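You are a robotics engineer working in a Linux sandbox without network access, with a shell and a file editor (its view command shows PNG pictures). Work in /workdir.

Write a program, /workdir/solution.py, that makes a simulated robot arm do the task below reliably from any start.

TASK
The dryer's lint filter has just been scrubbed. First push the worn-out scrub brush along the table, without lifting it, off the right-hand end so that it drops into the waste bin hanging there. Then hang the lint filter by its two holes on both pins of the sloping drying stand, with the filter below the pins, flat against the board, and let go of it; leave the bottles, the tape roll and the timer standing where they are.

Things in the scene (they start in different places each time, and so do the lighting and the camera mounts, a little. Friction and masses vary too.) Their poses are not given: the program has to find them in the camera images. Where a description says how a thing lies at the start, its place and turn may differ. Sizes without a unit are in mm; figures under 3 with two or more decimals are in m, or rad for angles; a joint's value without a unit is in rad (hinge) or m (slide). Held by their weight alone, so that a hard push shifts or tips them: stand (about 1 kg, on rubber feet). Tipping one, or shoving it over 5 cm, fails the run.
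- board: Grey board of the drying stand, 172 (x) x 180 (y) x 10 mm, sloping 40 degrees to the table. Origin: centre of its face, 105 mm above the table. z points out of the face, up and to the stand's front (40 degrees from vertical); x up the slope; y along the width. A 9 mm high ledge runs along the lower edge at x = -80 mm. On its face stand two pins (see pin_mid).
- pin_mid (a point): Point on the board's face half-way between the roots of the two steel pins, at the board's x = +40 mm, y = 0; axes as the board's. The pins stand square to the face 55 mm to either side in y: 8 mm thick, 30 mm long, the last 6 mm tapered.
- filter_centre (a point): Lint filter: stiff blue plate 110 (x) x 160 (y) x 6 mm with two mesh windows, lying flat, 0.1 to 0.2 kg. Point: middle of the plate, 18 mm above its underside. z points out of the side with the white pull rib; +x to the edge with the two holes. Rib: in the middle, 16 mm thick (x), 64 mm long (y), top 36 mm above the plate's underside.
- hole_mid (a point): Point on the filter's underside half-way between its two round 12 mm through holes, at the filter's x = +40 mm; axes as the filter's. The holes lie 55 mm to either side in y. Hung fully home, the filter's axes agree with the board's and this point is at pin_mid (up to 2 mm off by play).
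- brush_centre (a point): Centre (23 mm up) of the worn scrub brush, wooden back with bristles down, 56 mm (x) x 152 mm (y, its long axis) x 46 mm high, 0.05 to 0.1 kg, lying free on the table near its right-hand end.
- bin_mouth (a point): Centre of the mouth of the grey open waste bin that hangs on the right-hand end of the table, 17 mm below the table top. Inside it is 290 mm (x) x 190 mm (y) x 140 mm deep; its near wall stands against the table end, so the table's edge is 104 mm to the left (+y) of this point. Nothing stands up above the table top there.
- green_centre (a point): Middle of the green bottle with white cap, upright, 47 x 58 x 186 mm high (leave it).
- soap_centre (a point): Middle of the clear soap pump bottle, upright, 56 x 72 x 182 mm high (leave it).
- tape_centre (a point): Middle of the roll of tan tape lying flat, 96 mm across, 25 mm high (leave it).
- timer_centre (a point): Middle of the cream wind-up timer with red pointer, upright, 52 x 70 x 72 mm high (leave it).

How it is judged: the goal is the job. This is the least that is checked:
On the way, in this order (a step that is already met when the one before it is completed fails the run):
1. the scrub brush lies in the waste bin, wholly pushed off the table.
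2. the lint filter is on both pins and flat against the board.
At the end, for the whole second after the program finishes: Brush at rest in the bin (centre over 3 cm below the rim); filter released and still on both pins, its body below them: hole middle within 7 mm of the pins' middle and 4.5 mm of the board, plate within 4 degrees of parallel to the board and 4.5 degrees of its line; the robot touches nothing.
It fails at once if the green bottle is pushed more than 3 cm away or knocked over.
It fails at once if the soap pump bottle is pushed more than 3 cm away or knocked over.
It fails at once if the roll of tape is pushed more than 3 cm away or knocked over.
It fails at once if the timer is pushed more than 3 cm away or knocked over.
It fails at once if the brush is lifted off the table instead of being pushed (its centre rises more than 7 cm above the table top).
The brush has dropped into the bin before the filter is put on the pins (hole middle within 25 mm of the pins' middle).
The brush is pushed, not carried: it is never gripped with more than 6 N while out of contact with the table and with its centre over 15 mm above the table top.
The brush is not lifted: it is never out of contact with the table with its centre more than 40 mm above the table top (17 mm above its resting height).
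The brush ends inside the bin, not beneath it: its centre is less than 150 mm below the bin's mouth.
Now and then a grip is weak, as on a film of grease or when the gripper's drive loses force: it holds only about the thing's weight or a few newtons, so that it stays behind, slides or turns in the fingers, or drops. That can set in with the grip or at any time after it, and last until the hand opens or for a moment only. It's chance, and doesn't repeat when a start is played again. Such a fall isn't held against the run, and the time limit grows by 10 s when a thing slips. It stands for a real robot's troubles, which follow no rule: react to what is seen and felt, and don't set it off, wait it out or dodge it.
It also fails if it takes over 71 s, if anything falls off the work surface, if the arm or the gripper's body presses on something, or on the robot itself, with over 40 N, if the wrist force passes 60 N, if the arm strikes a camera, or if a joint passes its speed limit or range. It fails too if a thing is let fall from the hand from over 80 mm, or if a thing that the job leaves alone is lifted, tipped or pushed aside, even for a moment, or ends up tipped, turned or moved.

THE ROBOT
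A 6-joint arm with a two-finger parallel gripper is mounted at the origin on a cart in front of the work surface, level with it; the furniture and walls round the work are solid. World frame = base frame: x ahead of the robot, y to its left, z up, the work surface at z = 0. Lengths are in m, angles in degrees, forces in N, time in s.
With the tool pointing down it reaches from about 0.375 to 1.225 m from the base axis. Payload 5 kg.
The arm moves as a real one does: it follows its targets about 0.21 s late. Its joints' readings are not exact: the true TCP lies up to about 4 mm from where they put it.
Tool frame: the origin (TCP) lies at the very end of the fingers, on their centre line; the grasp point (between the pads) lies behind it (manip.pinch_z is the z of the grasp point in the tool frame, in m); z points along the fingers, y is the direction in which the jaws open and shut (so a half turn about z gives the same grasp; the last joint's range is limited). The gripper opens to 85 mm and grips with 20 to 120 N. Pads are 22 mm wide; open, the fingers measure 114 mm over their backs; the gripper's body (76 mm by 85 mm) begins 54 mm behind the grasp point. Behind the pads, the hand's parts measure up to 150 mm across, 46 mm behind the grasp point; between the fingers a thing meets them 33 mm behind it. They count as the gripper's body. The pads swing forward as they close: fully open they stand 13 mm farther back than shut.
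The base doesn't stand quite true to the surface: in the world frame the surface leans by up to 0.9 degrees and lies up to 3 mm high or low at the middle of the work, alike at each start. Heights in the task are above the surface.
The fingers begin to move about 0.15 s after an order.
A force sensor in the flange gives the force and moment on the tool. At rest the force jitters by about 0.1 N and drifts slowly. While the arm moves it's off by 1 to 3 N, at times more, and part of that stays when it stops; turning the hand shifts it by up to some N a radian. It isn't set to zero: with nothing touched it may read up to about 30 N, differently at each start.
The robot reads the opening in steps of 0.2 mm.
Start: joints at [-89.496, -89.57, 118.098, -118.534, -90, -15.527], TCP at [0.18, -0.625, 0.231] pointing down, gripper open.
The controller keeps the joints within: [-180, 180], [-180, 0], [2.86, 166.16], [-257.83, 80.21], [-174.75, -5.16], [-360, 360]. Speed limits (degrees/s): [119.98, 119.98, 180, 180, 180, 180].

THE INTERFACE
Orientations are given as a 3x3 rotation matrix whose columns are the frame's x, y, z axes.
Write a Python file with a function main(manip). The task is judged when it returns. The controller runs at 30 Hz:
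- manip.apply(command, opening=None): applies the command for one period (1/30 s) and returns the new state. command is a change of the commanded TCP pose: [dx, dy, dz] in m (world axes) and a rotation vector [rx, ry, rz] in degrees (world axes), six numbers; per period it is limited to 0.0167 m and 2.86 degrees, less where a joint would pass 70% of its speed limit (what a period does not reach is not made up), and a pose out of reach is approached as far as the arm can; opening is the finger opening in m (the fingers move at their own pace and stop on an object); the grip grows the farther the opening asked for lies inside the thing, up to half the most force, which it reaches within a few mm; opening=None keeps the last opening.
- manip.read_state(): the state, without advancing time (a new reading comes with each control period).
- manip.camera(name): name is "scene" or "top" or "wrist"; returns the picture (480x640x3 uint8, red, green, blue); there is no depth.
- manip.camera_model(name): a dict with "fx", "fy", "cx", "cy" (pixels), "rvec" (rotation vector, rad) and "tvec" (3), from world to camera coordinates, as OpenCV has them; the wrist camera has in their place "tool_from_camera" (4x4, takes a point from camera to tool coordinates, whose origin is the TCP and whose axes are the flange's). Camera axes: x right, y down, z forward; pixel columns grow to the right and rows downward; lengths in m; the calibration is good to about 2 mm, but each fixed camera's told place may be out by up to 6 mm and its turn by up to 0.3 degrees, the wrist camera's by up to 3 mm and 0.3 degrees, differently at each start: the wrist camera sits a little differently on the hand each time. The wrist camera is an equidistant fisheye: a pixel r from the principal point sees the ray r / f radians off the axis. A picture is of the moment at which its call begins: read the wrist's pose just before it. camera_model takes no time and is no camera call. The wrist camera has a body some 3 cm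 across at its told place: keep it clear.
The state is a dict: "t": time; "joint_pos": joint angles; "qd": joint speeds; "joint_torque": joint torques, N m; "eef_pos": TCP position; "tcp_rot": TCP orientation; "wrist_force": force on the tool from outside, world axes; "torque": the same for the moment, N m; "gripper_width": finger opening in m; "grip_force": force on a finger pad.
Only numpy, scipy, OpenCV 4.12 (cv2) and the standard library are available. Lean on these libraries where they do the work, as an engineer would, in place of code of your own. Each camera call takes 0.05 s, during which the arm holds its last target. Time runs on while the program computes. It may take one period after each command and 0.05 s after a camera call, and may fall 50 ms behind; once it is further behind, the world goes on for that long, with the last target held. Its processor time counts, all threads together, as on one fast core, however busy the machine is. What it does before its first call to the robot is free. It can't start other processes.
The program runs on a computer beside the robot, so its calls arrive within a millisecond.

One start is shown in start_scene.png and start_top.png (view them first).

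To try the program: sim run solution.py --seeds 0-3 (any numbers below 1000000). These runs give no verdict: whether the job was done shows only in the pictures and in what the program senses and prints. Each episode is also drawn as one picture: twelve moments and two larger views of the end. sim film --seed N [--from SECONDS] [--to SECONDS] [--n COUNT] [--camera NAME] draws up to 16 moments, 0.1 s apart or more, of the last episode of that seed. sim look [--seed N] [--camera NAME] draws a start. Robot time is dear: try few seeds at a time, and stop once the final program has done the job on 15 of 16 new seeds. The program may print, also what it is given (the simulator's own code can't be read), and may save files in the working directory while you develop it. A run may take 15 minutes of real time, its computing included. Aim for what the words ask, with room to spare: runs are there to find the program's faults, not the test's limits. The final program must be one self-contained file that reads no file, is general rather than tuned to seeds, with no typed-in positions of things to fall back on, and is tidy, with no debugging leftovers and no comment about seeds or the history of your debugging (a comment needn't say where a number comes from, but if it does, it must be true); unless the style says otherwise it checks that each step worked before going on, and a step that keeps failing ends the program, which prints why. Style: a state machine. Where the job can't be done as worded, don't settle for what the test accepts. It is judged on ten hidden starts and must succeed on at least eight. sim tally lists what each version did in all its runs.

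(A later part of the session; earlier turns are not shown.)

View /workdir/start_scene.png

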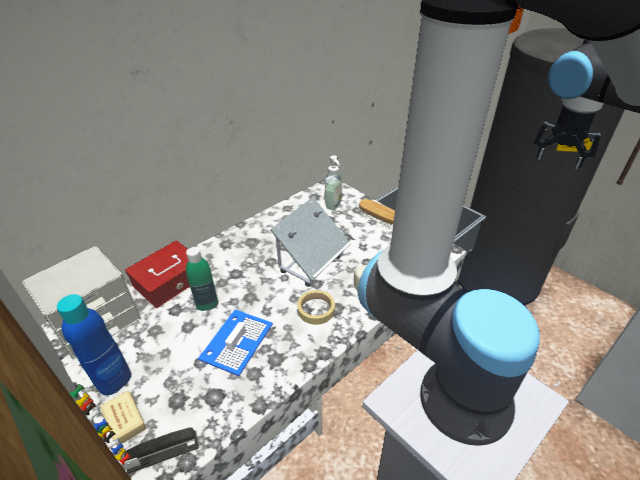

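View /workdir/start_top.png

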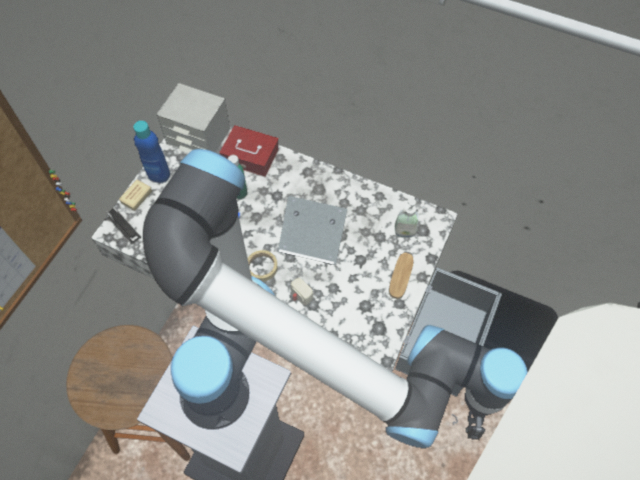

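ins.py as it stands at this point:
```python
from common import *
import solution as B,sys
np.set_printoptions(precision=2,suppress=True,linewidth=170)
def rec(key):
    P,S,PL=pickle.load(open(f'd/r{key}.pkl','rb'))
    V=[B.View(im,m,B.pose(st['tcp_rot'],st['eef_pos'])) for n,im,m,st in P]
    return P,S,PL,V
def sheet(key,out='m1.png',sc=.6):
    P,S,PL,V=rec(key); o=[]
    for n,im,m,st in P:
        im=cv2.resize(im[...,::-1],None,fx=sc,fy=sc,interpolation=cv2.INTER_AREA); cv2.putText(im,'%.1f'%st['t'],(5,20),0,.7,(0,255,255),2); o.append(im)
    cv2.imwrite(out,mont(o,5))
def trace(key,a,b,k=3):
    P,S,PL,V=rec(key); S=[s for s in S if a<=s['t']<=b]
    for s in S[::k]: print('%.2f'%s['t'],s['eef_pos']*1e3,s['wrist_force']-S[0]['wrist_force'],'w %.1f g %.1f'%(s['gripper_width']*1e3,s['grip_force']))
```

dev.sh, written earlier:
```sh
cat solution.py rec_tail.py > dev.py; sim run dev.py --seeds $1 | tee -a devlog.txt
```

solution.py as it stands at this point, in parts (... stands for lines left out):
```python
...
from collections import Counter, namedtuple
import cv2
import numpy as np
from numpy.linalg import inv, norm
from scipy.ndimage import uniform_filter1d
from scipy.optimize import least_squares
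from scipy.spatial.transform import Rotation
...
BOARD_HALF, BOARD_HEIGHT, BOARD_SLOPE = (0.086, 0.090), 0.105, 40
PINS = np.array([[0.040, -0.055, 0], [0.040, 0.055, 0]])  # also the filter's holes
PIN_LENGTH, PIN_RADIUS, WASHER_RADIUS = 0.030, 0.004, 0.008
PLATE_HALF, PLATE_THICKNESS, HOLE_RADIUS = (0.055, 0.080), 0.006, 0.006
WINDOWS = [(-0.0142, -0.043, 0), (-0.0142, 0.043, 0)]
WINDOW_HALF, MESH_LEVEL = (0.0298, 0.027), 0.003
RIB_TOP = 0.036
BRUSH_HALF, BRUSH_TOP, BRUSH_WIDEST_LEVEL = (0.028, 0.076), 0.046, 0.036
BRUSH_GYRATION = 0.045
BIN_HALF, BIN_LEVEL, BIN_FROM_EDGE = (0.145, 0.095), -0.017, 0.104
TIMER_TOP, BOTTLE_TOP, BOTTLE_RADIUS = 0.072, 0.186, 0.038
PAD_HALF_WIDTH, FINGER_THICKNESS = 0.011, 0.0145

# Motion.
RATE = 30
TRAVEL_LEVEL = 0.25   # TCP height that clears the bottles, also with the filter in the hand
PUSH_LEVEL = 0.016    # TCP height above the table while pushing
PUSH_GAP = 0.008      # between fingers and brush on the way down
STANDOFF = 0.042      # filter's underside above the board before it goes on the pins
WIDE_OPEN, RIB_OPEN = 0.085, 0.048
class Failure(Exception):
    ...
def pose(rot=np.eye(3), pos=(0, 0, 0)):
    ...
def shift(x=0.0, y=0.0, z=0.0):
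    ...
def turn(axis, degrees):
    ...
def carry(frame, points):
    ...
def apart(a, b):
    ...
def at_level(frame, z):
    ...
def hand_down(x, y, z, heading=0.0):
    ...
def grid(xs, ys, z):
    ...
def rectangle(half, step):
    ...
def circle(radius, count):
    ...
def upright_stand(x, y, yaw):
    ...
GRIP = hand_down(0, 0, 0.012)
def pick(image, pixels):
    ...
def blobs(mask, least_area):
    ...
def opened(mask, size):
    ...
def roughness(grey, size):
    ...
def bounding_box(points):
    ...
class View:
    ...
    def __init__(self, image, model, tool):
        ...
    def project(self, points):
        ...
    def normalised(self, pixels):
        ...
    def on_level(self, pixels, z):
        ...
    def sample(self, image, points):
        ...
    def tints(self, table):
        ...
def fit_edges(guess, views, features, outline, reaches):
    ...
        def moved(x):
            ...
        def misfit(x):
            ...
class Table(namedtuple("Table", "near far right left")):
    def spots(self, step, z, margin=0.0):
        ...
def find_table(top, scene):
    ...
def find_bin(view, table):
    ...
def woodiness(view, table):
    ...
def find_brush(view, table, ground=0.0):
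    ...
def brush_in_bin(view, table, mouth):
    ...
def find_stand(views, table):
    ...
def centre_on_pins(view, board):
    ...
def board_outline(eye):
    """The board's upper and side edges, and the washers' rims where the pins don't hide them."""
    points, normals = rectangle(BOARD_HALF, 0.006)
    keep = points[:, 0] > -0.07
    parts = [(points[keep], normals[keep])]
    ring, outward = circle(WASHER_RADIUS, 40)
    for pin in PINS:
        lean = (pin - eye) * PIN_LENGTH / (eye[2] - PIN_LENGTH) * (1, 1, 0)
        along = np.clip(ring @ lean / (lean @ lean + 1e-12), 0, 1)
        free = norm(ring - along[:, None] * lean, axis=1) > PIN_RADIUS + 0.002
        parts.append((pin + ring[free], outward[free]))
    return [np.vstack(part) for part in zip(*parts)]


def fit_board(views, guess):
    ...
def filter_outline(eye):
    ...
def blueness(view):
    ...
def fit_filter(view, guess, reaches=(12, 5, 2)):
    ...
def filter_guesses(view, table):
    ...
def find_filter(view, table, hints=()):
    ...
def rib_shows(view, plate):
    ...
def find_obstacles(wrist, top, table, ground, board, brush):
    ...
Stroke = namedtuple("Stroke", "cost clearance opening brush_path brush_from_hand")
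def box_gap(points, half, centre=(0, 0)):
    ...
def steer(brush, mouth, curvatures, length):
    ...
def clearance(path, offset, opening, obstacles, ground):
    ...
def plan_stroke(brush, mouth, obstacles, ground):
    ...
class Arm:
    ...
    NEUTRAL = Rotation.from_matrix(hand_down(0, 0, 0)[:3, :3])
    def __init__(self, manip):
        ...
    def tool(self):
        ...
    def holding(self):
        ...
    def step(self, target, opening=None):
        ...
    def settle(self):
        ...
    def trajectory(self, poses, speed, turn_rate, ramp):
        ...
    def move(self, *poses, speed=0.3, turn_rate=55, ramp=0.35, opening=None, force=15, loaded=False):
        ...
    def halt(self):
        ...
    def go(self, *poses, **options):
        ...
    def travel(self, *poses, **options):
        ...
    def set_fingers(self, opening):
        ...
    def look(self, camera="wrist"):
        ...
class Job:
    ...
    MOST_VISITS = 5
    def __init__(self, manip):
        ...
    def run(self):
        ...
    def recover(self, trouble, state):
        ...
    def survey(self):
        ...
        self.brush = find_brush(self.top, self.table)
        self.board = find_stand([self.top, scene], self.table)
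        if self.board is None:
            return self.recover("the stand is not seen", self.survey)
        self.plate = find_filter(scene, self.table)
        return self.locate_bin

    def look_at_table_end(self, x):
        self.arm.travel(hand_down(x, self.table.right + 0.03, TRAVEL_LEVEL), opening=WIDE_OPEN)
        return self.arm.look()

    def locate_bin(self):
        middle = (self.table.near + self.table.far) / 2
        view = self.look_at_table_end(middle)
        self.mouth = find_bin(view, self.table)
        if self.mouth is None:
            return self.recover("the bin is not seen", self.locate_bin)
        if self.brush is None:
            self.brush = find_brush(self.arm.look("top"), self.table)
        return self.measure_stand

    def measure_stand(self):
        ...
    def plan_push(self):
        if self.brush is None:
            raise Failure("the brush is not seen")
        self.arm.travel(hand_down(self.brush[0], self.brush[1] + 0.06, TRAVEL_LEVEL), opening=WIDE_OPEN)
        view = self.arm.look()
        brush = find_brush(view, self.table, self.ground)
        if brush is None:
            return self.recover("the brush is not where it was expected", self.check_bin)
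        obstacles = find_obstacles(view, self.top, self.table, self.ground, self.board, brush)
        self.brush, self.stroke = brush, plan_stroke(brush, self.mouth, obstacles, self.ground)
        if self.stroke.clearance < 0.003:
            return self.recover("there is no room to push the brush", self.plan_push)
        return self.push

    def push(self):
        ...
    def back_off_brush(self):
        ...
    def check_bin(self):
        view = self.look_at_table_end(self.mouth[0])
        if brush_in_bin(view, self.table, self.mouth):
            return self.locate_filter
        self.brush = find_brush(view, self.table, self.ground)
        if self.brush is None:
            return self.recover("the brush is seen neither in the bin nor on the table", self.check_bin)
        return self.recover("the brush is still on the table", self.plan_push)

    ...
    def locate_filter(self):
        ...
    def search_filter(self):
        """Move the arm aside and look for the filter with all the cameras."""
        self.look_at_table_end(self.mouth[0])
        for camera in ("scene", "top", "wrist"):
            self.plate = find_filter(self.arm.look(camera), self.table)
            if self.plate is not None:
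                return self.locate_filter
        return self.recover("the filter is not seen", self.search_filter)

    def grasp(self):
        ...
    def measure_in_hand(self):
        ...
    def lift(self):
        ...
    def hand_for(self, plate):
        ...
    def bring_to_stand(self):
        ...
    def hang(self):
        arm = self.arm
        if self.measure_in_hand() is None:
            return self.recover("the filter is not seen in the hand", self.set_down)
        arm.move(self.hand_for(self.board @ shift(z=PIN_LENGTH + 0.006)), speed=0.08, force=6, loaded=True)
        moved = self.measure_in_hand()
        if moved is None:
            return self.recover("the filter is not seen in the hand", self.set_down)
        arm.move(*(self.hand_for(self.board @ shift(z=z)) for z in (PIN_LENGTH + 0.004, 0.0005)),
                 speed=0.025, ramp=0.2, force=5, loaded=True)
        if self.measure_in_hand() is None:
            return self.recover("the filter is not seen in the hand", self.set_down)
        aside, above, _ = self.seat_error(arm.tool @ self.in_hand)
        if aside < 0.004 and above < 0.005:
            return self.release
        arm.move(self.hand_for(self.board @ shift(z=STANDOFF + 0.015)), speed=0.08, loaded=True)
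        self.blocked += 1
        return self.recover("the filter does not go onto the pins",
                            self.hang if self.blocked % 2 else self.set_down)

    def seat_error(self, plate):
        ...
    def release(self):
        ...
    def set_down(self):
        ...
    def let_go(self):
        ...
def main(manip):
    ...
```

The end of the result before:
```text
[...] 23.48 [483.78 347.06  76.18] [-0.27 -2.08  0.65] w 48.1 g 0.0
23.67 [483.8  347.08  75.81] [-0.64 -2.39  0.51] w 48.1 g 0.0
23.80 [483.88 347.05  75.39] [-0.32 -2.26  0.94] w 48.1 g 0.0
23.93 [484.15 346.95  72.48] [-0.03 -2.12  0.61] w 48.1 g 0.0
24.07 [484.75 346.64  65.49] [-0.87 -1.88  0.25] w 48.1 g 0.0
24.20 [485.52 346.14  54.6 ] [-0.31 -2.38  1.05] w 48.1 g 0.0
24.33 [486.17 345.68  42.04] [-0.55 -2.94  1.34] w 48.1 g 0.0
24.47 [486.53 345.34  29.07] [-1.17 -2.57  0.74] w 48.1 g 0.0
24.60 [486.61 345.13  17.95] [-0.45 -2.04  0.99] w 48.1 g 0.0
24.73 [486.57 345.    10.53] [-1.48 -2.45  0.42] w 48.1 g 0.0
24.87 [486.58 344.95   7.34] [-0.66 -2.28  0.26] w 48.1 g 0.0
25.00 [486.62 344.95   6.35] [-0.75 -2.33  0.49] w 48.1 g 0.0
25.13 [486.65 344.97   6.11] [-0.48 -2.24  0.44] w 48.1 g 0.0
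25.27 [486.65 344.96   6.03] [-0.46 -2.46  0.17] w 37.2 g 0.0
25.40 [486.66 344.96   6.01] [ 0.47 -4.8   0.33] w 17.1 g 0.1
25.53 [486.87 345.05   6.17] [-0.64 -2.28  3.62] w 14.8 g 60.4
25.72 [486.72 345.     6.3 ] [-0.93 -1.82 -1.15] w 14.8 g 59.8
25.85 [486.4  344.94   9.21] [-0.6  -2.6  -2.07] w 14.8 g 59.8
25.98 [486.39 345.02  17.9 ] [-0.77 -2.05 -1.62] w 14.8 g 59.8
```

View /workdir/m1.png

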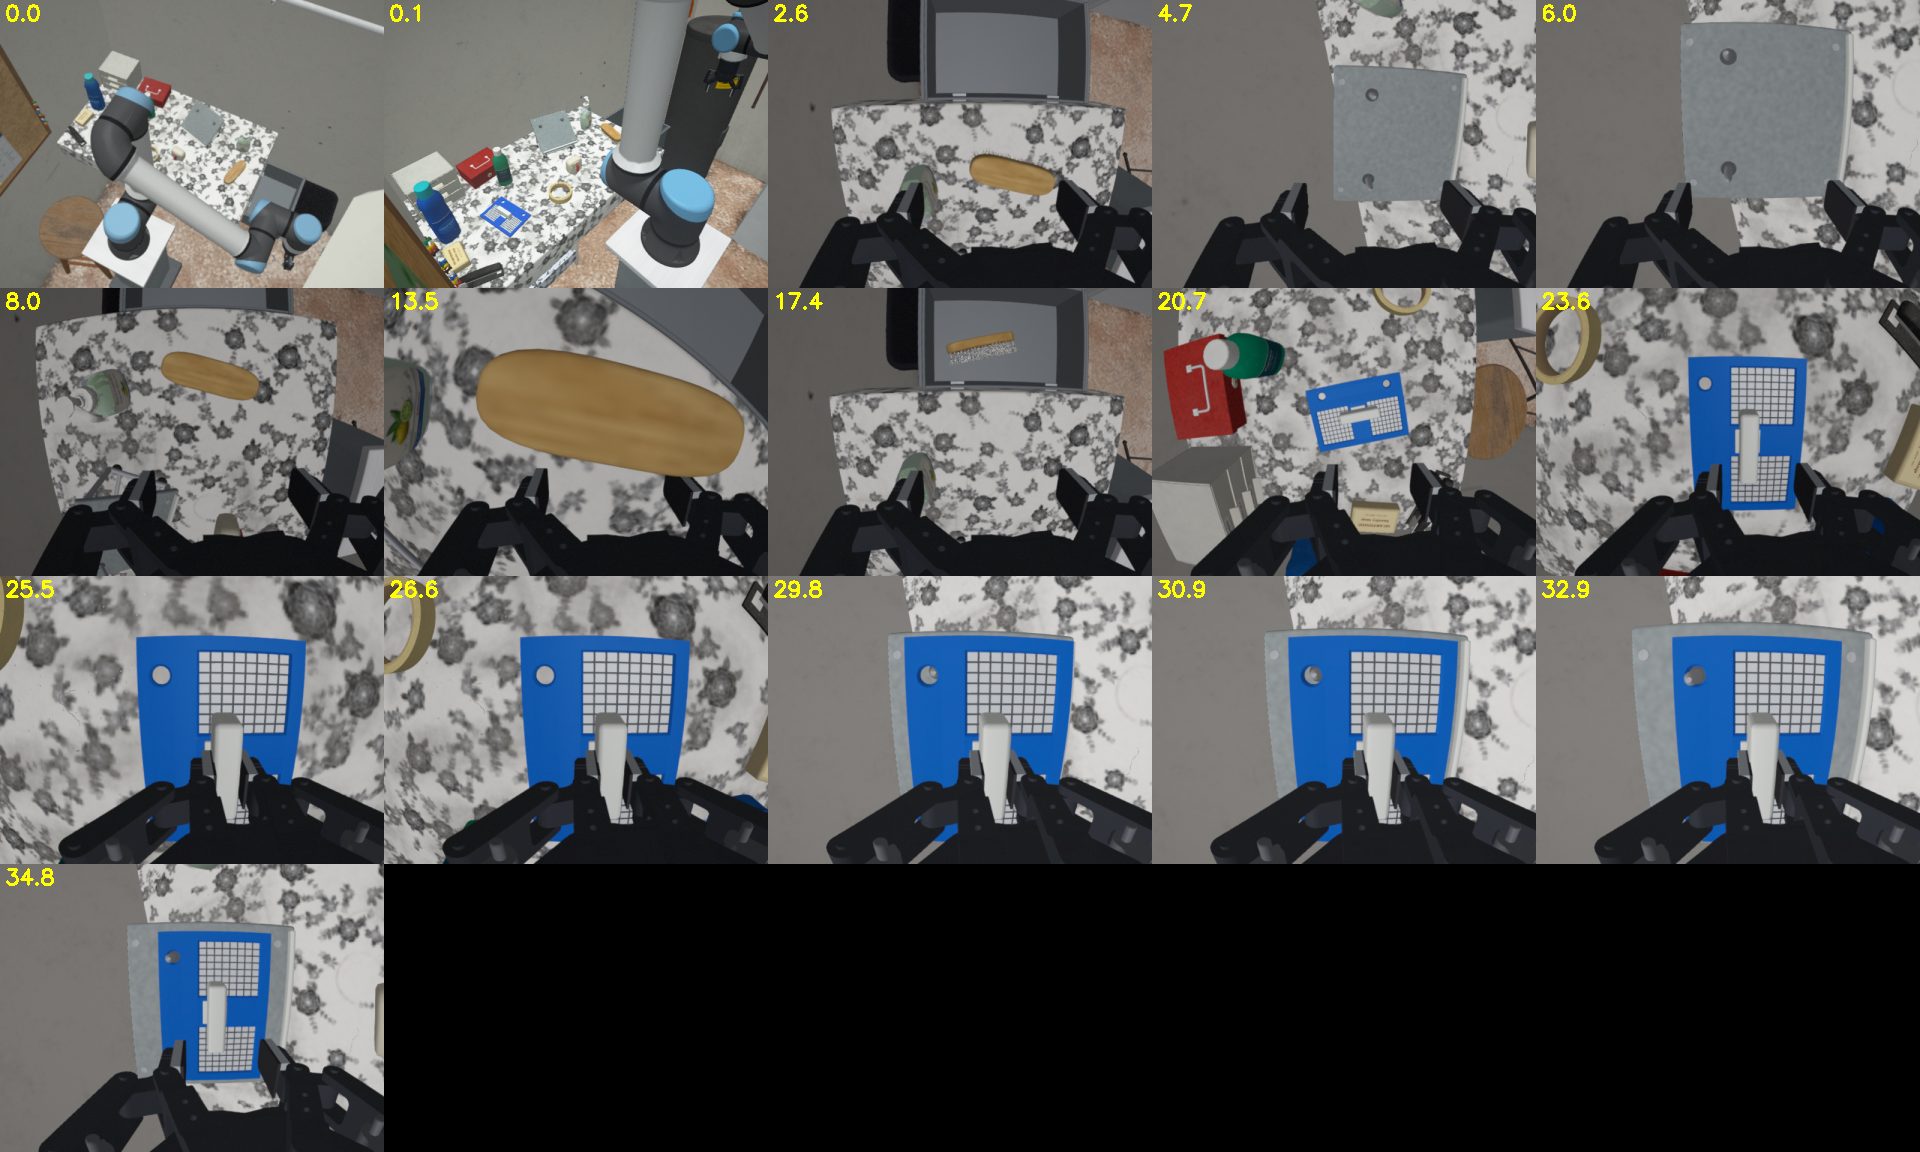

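```bash
cd /workdir; cat > t7.py <<'E'
from ins import *
for key in (266819,261624):
    P,S,PL,V=rec(key); b=PL[0][0]
    tb=B.find_table(V[0],V[1]); b=B.centre_on_pins(V[3],B.find_stand(V[:2],tb)); b=B.fit_board(V[3:5],B.fit_board([V[3]],b))
    for v in V[3:5]:
        Pn,N=B.board_outline(B.carry(B.inv(b),v.eye)); st=np.arange(-.002,.00201,.00025)
        pr=v.sample(v.grey,B.carry(b,Pn[:,None]+N[:,None]*st[:,None]))
        ring=np.abs(Pn[:,1])<.07; ring&=Pn[:,0]<.06
        print('eye',B.carry(B.inv(b),v.eye)*1e3)
        for nm,sel in (('top',~ring&(N[:,0]>.9)),('+y',~ring&(N[:,1]>.9)),('-y',~ring&(N[:,1]<-.9))): print(nm,np.median(pr[sel],0).round())
        for k in (-1,1):
            sel=ring&(Pn[:,1]*k>0); g=np.gradient(pr[sel],axis=1).clip(0)**3; off=(g*st).sum(1)/g.sum(1)
            print('washer',k,np.linalg.lstsq(np.c_[N[sel,:2],np.ones(sel.sum())],off,rcond=None)[0]*1e3)
    f=B.find_filter(V[-1],tb,[b]); print('final',(B.inv(b)@f)[:3,3]*1e3)
cv2.imwrite('m1.png',cv2.resize(P[4][1][20:360,220:560,::-1],None,fx=4,fy=4,interpolation=2))
E
python3 t7.py
```

View /workdir/m1.png

```text
eye [ 70.75 -75.44 287.57]
top [131. 132. 133. 133. 133. 133. 131. 130. 126. 123. 119. 117. 115. 113. 112. 112. 112.]
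+y [125. 125. 126. 125. 126. 126. 128. 132. 137. 141. 147. 152. 145. 148. 147. 143. 145.]
-y [121. 118. 116. 113. 110. 109. 114. 123. 135. 151. 163. 168. 173. 172. 172. 172. 172.]
washer -1 [ 0.05  0.2  -0.01]
washer 1 [ 0.04  1.31 -0.02]
eye [ 32.14 -28.16 227.25]
top [131. 131. 132. 132. 131. 130. 128. 121. 113. 111. 111. 110. 111. 110. 110. 110. 110.]
+y [125. 125. 124. 124. 124. 125. 125. 127. 130. 132. 134. 134. 126. 119. 119. 122. 128.]
-y [123. 121. 118. 116. 113. 113. 118. 126. 144. 161. 171. 174. 176. 177. 177. 177. 178.]
washer -1 [ 0.01 -0.21  0.07]
washer 1 [-0.1   1.08 -0.03]
final [-1.48 -0.07  1.93]
eye [ 62.31 -55.01 295.72]
top [129. 129. 129. 129. 128. 128. 127. 124. 122. 121. 122. 122. 123. 124. 124. 125. 125.]
+y [125. 123. 122. 122. 123. 124. 131. 142. 147. 154. 162. 165. 166. 166. 168. 169. 166.]
-y [126. 125. 124. 123. 122. 121. 121. 126. 132. 141. 147. 154. 155. 158. 159. 156. 154.]
washer -1 [ 0.18 -0.03  0.01]
washer 1 [ 0.45  0.94 -0.08]
eye [ 35.51 -29.75 224.89]
top [128. 128. 128. 128. 128. 126. 123. 120. 118. 120. 122. 124. 125. 125. 125. 125. 125.]
+y [126. 125. 123. 121. 119. 118. 123. 130. 137. 146. 154. 159. 158. 156. 151. 150. 161.]
-y [126. 125. 124. 122. 122. 120. 118. 114. 131. 144. 156. 161. 161. 161. 161. 161. 162.]
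washer -1 [ 0.02 -0.13  0.09]
washer 1 [ 0.18  1.09 -0.06]
final [-1.19 -0.16  1.93]
```

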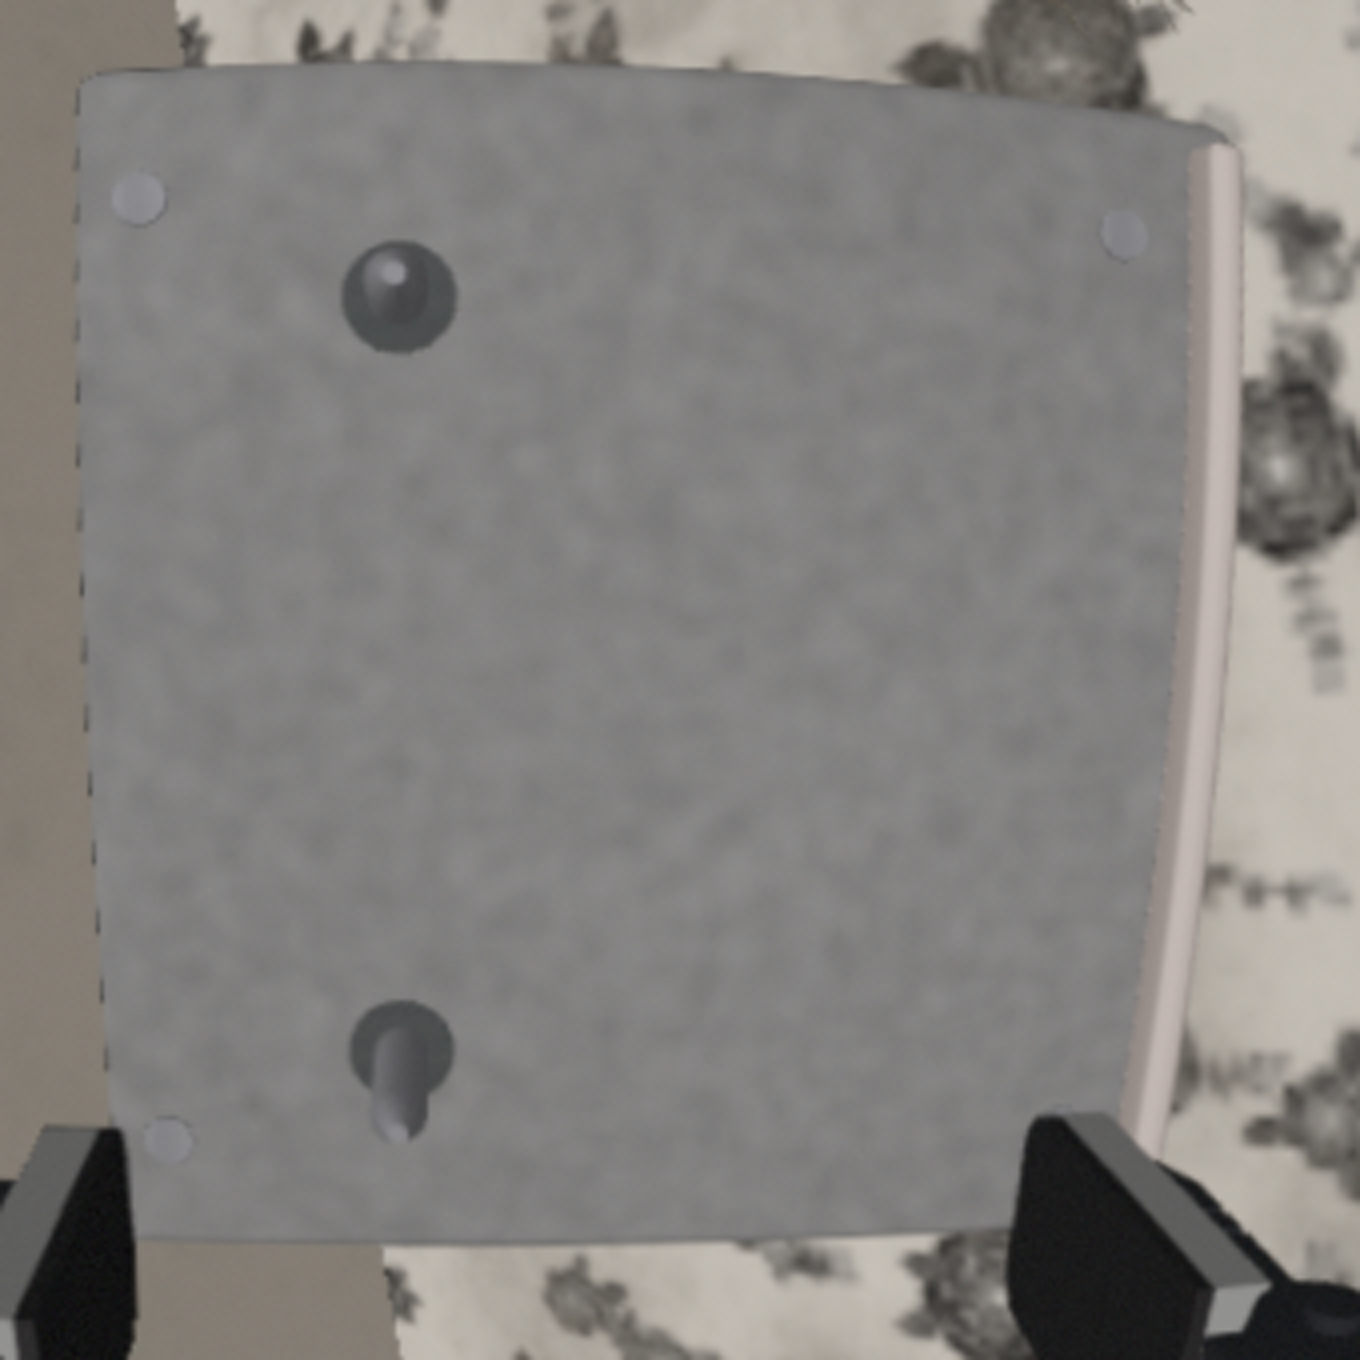

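```bash
cd /workdir; cat > ed.py <<'E'
s=open('/workdir/solution.py').read()
def rep(a,b):
    global s
    assert s.count(a)==1,(s.count(a),a)
    s=s.replace(a,b)
    open('/workdir/solution.py','w').write(s)
def between(a,b): return s[s.index(a):s.index(b)]
E
python3 - <<'E'
from ed import *
rep("parts = [(points[keep], normals[keep])]","parts = [(points[keep] - (0, 0, BOARD_ROUNDING), normals[keep])]")
rep("PINS = np","BOARD_ROUNDING = 0.003  # its rounded edges show this far below its face\nPINS = np")
rep("BRUSH_GYRATION = 0.045","BRUSH_GYRATION = 0.052  # radius at which the table's friction resists its turning")
rep('''    def look_at_table_end(self, x):
        self.arm.travel(hand_down(x, self.table.right + 0.03, TRAVEL_LEVEL), opening=WIDE_OPEN)
        return self.arm.look()
''','''    def look_from(self, x, y):
        self.arm.travel(hand_down(x, y, TRAVEL_LEVEL), opening=WIDE_OPEN)
        return self.arm.look()
''')
rep("view = self.look_at_table_end(middle)","view = self.look_from(middle, self.table.right - 0.05)")
rep("view = self.look_at_table_end(self.mouth[0])","view = self.look_from(self.mouth[0], self.table.right + 0.03)")
rep("        self.look_at_table_end(self.mouth[0])","        self.look_from(self.mouth[0], self.table.right + 0.03)")
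rep('''        self.arm.travel(hand_down(self.brush[0], self.brush[1] + 0.06, TRAVEL_LEVEL), opening=WIDE_OPEN)
        view = self.arm.look()
''','''        view = self.look_from(self.brush[0], self.brush[1] + 0.07)
''')
rep("(PIN_LENGTH + 0.004, 0.0005)","(PIN_LENGTH + 0.004, 0.0008)")
E
python3 t7.py | grep -E 'washer|final'; sh dev.sh 7,17,18,21
```

```text
washer -1 [ 0.3  -0.01 -0.09]
washer 1 [ 0.31  0.08 -0.02]
washer -1 [-0.14  0.1  -0.03]
washer 1 [-0.21  0.08 -0.07]
final [-1.52 -0.07 -0.93]
washer -1 [ 0.37 -0.14 -0.08]
washer 1 [ 0.48 -0.09 -0.1 ]
washer -1 [-0.06  0.1  -0.02]
washer 1 [-0.05  0.08 -0.06]
final [-1.28 -0.33 -1.04]
seed 7: ran (35.38 s, 0.28 s of it while the program computed)
  peaks (forces smoothed over 0.04 s; joint_speed as a share of its limit): {'wrist_N': 7.42, 'joint_speed': 0.37}
  printed:
    key 266547
      0.0 s  survey
      0.1 s  locate_bin
      2.5 s  measure_stand
      5.9 s  plan_push
       stroke [ 0.353 -0.306  5.356] mouth [ 0.48  -0.518 -0.017] cost 0.000 gap 0.072 open 0.075 off -0.0 end [ 0.492 -0.46  34.196]
      8.1 s  push
     15.3 s  check_bin
     17.5 s  locate_filter
     20.8 s  grasp
     24.7 s  lift
     25.8 s  bring_to_stand
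     29.1 s  hang
       seat [0.16 0.99 0.04] [-0.2  0.   1. ]
     32.1 s  release
       seat [2.09 0.99 0.42] [-2.1  0.3 -1. ]
    Done: the brush is in the bin and the filter hangs on both pins.
seed 17: ran (12.28 s, 0.75 s of it while the program computed)
  peaks (forces smoothed over 0.04 s; joint_speed as a share of its limit): {'wrist_N': 1.21, 'joint_speed': 0.39}
  printed:
    key 251997
      0.0 s  survey
      0.1 s  locate_bin
      2.6 s  measure_stand
      6.0 s  plan_push
       stroke [ 0.517 -0.216 -2.726] mouth [ 0.5   -0.52  -0.017] cost 0.250 gap 0.000 open 0.075 off -0.0 end [ 0.499 -0.465 -2.63 ]
             there is no room to push the brush
      7.9 s  plan_push
       stroke [ 0.517 -0.215 -4.236] mouth [ 0.5   -0.52  -0.017] cost 0.250 gap 0.000 open 0.075 off -0.0 end [ 0.499 -0.465 -2.641]
             there is no room to push the brush
      8.7 s  plan_push
       stroke [ 0.517 -0.215 -2.862] mouth [ 0.5   -0.52  -0.017] cost 0.250 gap 0.000 open 0.075 off -0.0 end [ 0.499 -0.465 -2.635]
             there is no room to push the brush
      9.4 s  plan_push
       stroke [ 0.517 -0.215 -2.862] mouth [ 0.5   -0.52  -0.017] cost 0.250 gap 0.000 open 0.075 off -0.0 end [ 0.499 -0.465 -2.643]
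             there is no room to push the brush
     10.1 s  plan_push
       stroke [ 0.517 -0.215 -3.013] mouth [ 0.5   -0.52  -0.017] cost 0.250 gap 0.000 open 0.075 off -0.0 end [ 0.499 -0.465 -2.637]
             there is no room to push the brush
    Stopped: plan_push keeps failing: there is no room to push the brush.
seed 18: ran (36.86 s, 0.29 s of it while the program computed)
  peaks (forces smoothed over 0.04 s; joint_speed as a share of its limit): {'wrist_N': 9.08, 'joint_speed': 0.5}
  printed:
    key 257869
      0.0 s  survey
      0.1 s  locate_bin
      2.5 s  measure_stand
      6.1 s  plan_push
       stroke [  0.402  -0.161 -37.875] mouth [ 0.518 -0.516 -0.017] cost 0.109 gap 0.006 open 0.075 off -0.0 end [ 0.524 -0.459 17.949]
      8.0 s  push
     17.3 s  check_bin
     19.3 s  locate_filter
     22.3 s  grasp
       inhand [0.0011 0.2107] [-1.1  0.  -0.2] [-0.  -0.1 -0.2] 59.7
     26.4 s  lift
     27.5 s  bring_to_stand
     30.5 s  hang
       seat [0.25 0.83 0.09] [-0.2  0.   0.9]
     33.5 s  release
       seat [2.   0.45 0.26] [-1.9 -0.2 -0.5]
    Done: the brush is in the bin and the filter hangs on both pins.
seed 21: ran (43.38 s, 0.38 s of it while the program computed)
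  peaks (forces smoothed over 0.04 s; joint_speed as a share of its limit): {'wrist_N': 7.62, 'joint_speed': 0.43}
  printed:
    key 294591
      0.0 s  survey
      0.1 s  locate_bin
      2.5 s  measure_stand
      6.0 s  plan_push
       stroke [ 0.589 -0.217 22.166] mouth [ 0.498 -0.528 -0.017] cost 0.052 gap 0.011 open 0.060 off 0.02 end [  0.491  -0.472 -17.391]
      7.9 s  push
             the brush has strayed from its path
     14.4 s  back_off_brush
     15.0 s  plan_push
       stroke [ 0.583 -0.372 36.384] mouth [ 0.498 -0.528 -0.017] cost 0.066 gap 0.046 open 0.075 off -0.0 end [ 0.583 -0.471 -1.375]
     17.2 s  push
     23.6 s  check_bin
     25.5 s  locate_filter
     28.8 s  grasp
     32.8 s  lift
     33.9 s  bring_to_stand
     37.2 s  hang
       seat [0.15 0.7  0.38] [-0.1 -0.   0.9]
     40.1 s  release
       seat [2.1  1.06 0.91] [-2.1 -0.1 -1.4]
    Done: the brush is in the bin and the filter hangs on both pins.
seed 7 drawn, picture: /workdir/pics/film_33_7.png
seed 17 drawn, picture: /workdir/pics/film_33_17.png
seed 18 drawn, picture: /workdir/pics/film_33_18.png
seed 21 drawn, picture: /workdir/pics/film_33_21.png
4 run
```

```bash
cd /workdir; cat >> ins.py <<'E'
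def planpic(key,k=0,ob=None,st=None):
    P,S,PL,V=rec(key); (brush,mouth,ob0,g),st0=PL[k]; st=st or B.Stroke(*st0); ob=ob0 if ob is None else ob
    v=min([v for v in V if v.fisheye],key=lambda v:np.linalg.norm(v.tool[:3,3]-[brush[0],brush[1]+.07,.25]))
    im=draw(v,ob,sc=1.4); im=draw(v,ob*[1,1,0]+[0,0,g],im,1.4,(255,0,255))
    for i,(x,y,h) in enumerate(st.brush_path[::6]):
        T=B.hand_down(x,y,g+.036,h); im=draw(v,B.carry(T,B.rectangle(B.BRUSH_HALF,.006)[0]),im,1.4,(0,255,0))
        if i==0:
            for sg in (1,-1): im=draw(v,B.carry(T@st.brush_from_hand@B.shift(-B.PUSH_GAP,sg*(st.opening/2+.007)),B.rectangle((.011,.007),.002)[0]),im,1.4,(255,0,0))
    return im
E
python3 -c "
from ins import *
P,S,PL,V=rec(294591)
cv2.imwrite('m1.png',mont([planpic(251997),planpic(257869),planpic(294591),cv2.resize(P[6][1][...,::-1],None,fx=1.4,fy=1.4)],2)); trace(294591,11.2,14.4,5); trace(257869,9.5,14,5)"
```

View /workdir/m1.png

```bash
cd /workdir; sim film --seed 21 --from 11 --to 23.5 --n 16 --camera wrist
```

```text
11.22 [ 553.14 -181.08   17.79] [0. 0. 0.] w 60.0 g 0.0
11.39 [ 553.13 -181.08   14.59] [ 0.45 -0.35  0.26] w 60.0 g 0.0
11.56 [ 553.17 -181.1    13.89] [ 0.34 -0.52  0.3 ] w 60.0 g 0.0
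11.72 [ 553.58 -182.06   13.73] [-0.07  0.06  0.19] w 60.0 g 0.0
11.89 [ 556.08 -186.71   13.71] [-0.61 -0.51 -0.43] w 60.0 g 0.0
12.06 [ 559.85 -192.03   13.72] [-0.09  0.3   0.76] w 60.0 g 0.1
12.22 [ 563.39 -196.99   13.72] [-0.49  0.02  0.11] w 60.0 g 0.1
12.39 [ 566.36 -202.16   13.7 ] [ 0.67 -0.43  0.08] w 60.0 g 0.1
12.56 [ 568.67 -207.82   13.72] [0.65 0.21 0.48] w 60.0 g 0.1
12.72 [ 569.67 -215.72   13.71] [ 0.44 -0.12  0.51] w 60.0 g 0.1
12.89 [ 567.98 -227.47   13.71] [ 0.47 -0.99  0.08] w 60.0 g 0.1
13.06 [ 563.73 -241.     13.7 ] [ 0.74 -1.24  0.17] w 60.0 g 0.1
13.22 [ 558.11 -254.73   13.71] [ 0.06 -0.95  0.62] w 60.0 g 0.1
13.39 [ 551.92 -268.34   13.71] [0.61 0.18 0.17] w 60.0 g 0.1
13.56 [ 545.47 -281.88   13.7 ] [ 0.77 -1.21  0.61] w 60.0 g 0.1
13.72 [ 538.93 -295.36   13.7 ] [ 0.18 -1.48 -0.13] w 60.0 g 0.1
13.89 [ 532.35 -308.86   13.71] [ 0.63 -0.56 -0.37] w 60.0 g 0.1
14.06 [ 526.5  -320.76   13.71] [ 0.57 -0.91 -0.24] w 60.0 g 0.0
14.22 [ 523.61 -326.57   13.7 ] [ 0.44 -0.82  0.33] w 60.0 g 0.0
14.39 [ 522.86 -328.01   13.71] [ 0.31 -0.66 -0.13] w 60.0 g 0.0
9.50 [ 431.59 -124.94  164.82] [0. 0. 0.] w 75.0 g 0.0
9.67 [ 431.29 -124.81  126.54] [ 0.51  0.13 -0.34] w 75.0 g 0.0
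9.83 [ 430.8  -124.44  106.75] [-0.18  0.09 -0.21] w 75.0 g 0.0
10.00 [ 430.69 -124.34  101.4 ] [ 0.21 -0.24  0.66] w 75.0 g 0.0
10.17 [ 430.71 -124.34  100.27] [-0.24 -0.17  0.84] w 75.0 g 0.0
10.33 [ 430.73 -124.36   99.93] [-0.49 -0.03  0.76] w 75.0 g 0.0
10.50 [ 430.79 -124.39   97.31] [ 0.42 -0.1   0.87] w 75.0 g 0.0
10.67 [ 430.85 -124.44   89.78] [0.03 0.64 0.95] w 75.0 g 0.0
10.83 [ 430.83 -124.44   78.03] [0.43 0.18 0.94] w 75.0 g 0.0
11.00 [ 430.84 -124.45   65.03] [ 0.17 -0.92 -0.28] w 75.0 g 0.0
11.17 [ 430.84 -124.44   51.76] [ 0.05 -1.01  0.73] w 75.0 g 0.0
11.33 [ 430.83 -124.45   38.43] [-0.36 -0.46  0.84] w 75.0 g 0.0
11.50 [ 430.78 -124.41   26.15] [-0.   -0.1   0.78] w 75.0 g 0.0
11.67 [ 430.7  -124.34   18.06] [-0.12  0.02  1.24] w 75.0 g 0.0
11.83 [ 430.69 -124.33   15.04] [-0.17 -0.04  0.48] w 75.0 g 0.0
12.00 [ 430.7  -124.34   14.36] [-0.17 -0.28  0.44] w 75.0 g 0.0
12.17 [ 430.58 -124.53   14.23] [-0.08 -0.28  0.22] w 75.0 g 0.0
12.33 [ 427.96 -127.69   14.21] [-0.41  0.48  0.54] w 75.0 g 0.0
12.50 [ 421.94 -134.49   14.2 ] [-0.21  0.11 -0.15] w 75.0 g 0.1
12.67 [ 415.39 -142.49   14.18] [ 0.04  0.64 -0.43] w 75.0 g 0.1
12.83 [ 409.63 -151.31   14.19] [ 0.45 -0.47 -0.12] w 75.0 g 0.1
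13.00 [ 404.99 -160.79   14.18] [-0.92 -0.65  0.87] w 75.0 g 0.1
13.17 [ 401.61 -170.79   14.18] [-1.51 -1.06 -0.14] w 75.0 g 0.1
13.33 [ 399.58 -181.15   14.19] [-0.94  0.05  0.44] w 75.0 g 0.1
13.50 [ 398.88 -191.72   14.19] [-1.41 -0.21  0.75] w 75.0 g 0.1
13.67 [ 399.56 -202.89   14.19] [-1.88 -1.46  0.87] w 75.0 g 0.1
13.83 [ 402.43 -215.61   14.2 ] [-1.94 -1.29  0.05] w 75.0 g 0.1
14.00 [ 407.64 -229.07   14.22] [-1.76 -1.5  -0.34] w 75.0 g 0.1
```

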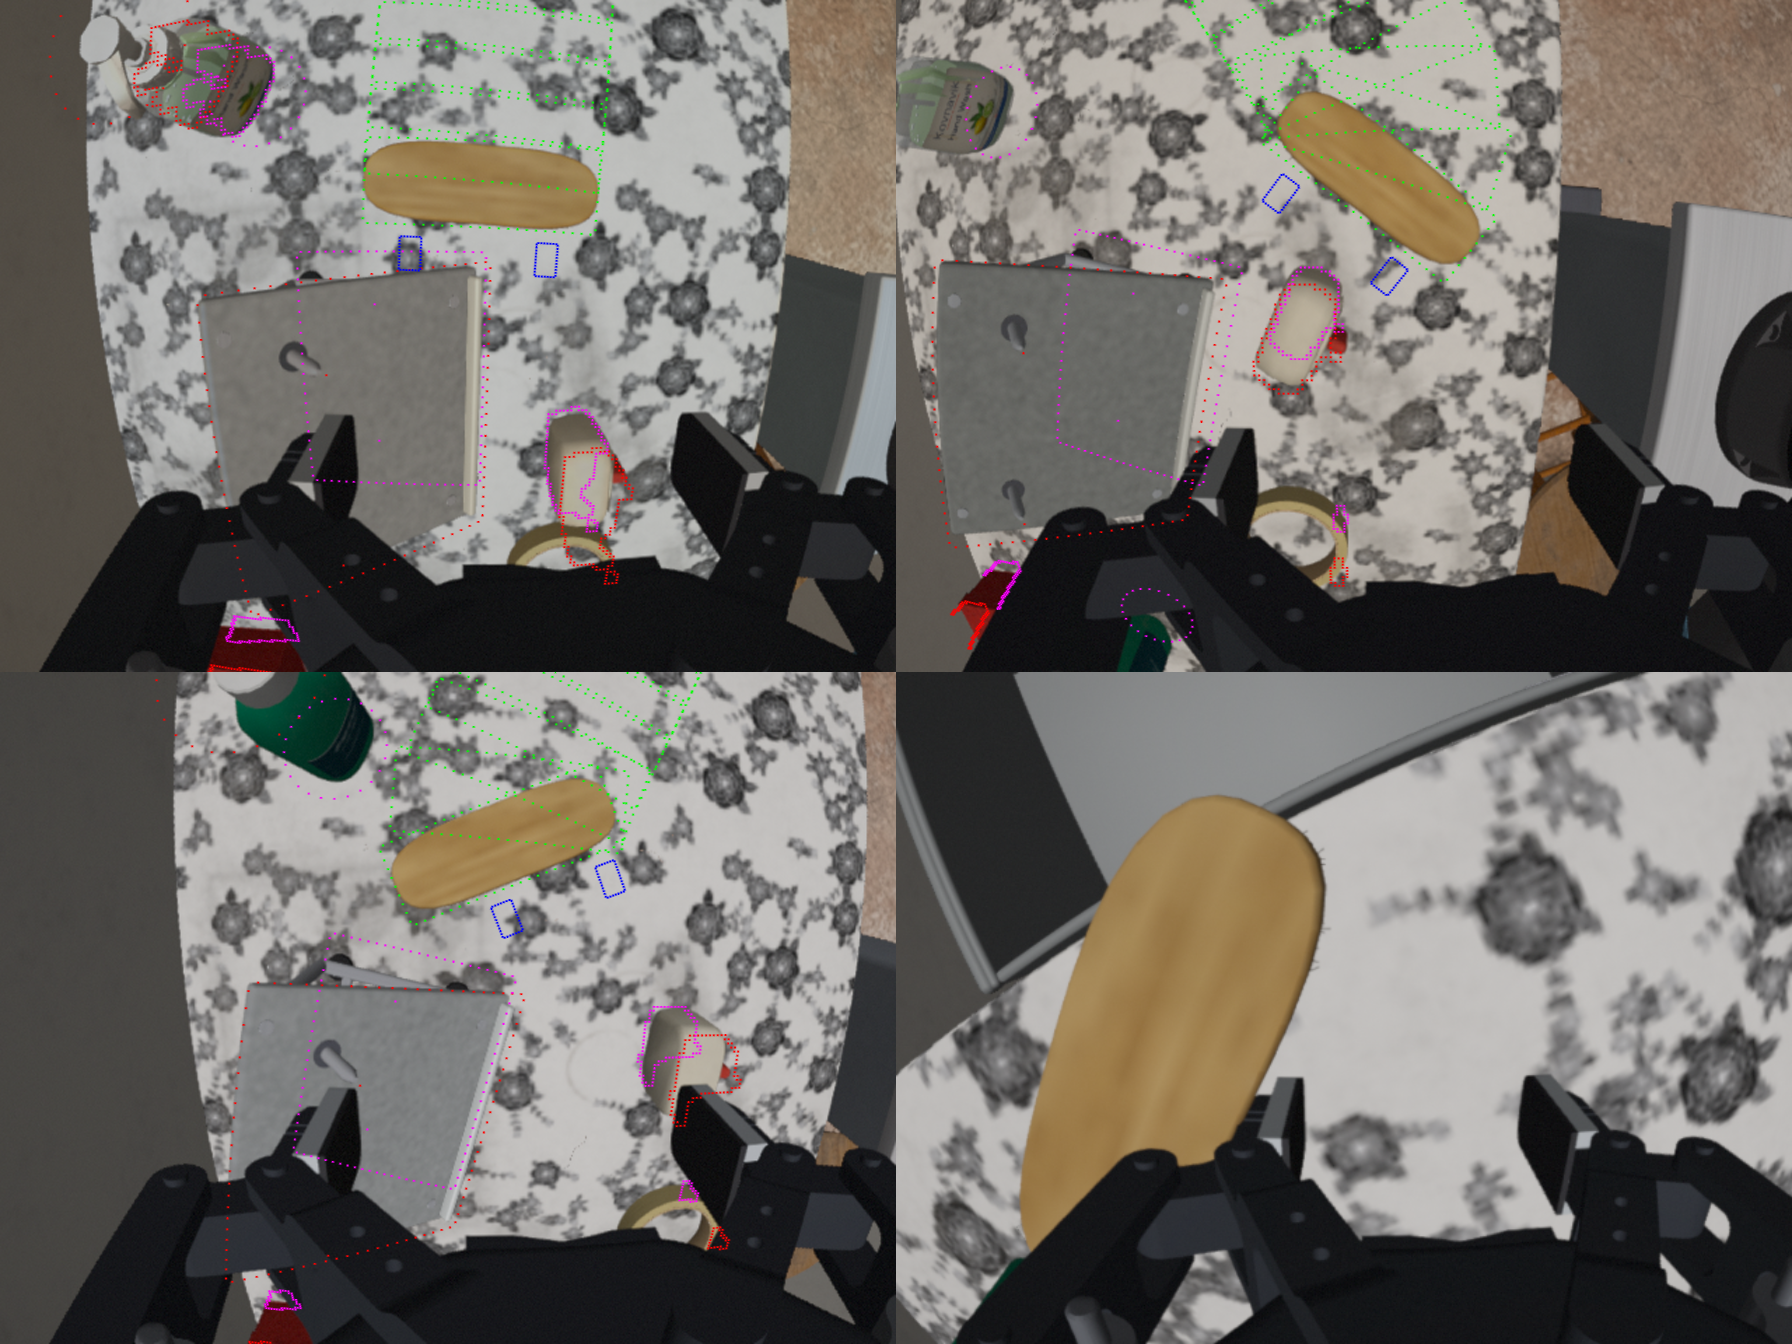

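```text
picture: /workdir/pics/part_0_21.png
```

View /workdir/pics/part_0_21.png

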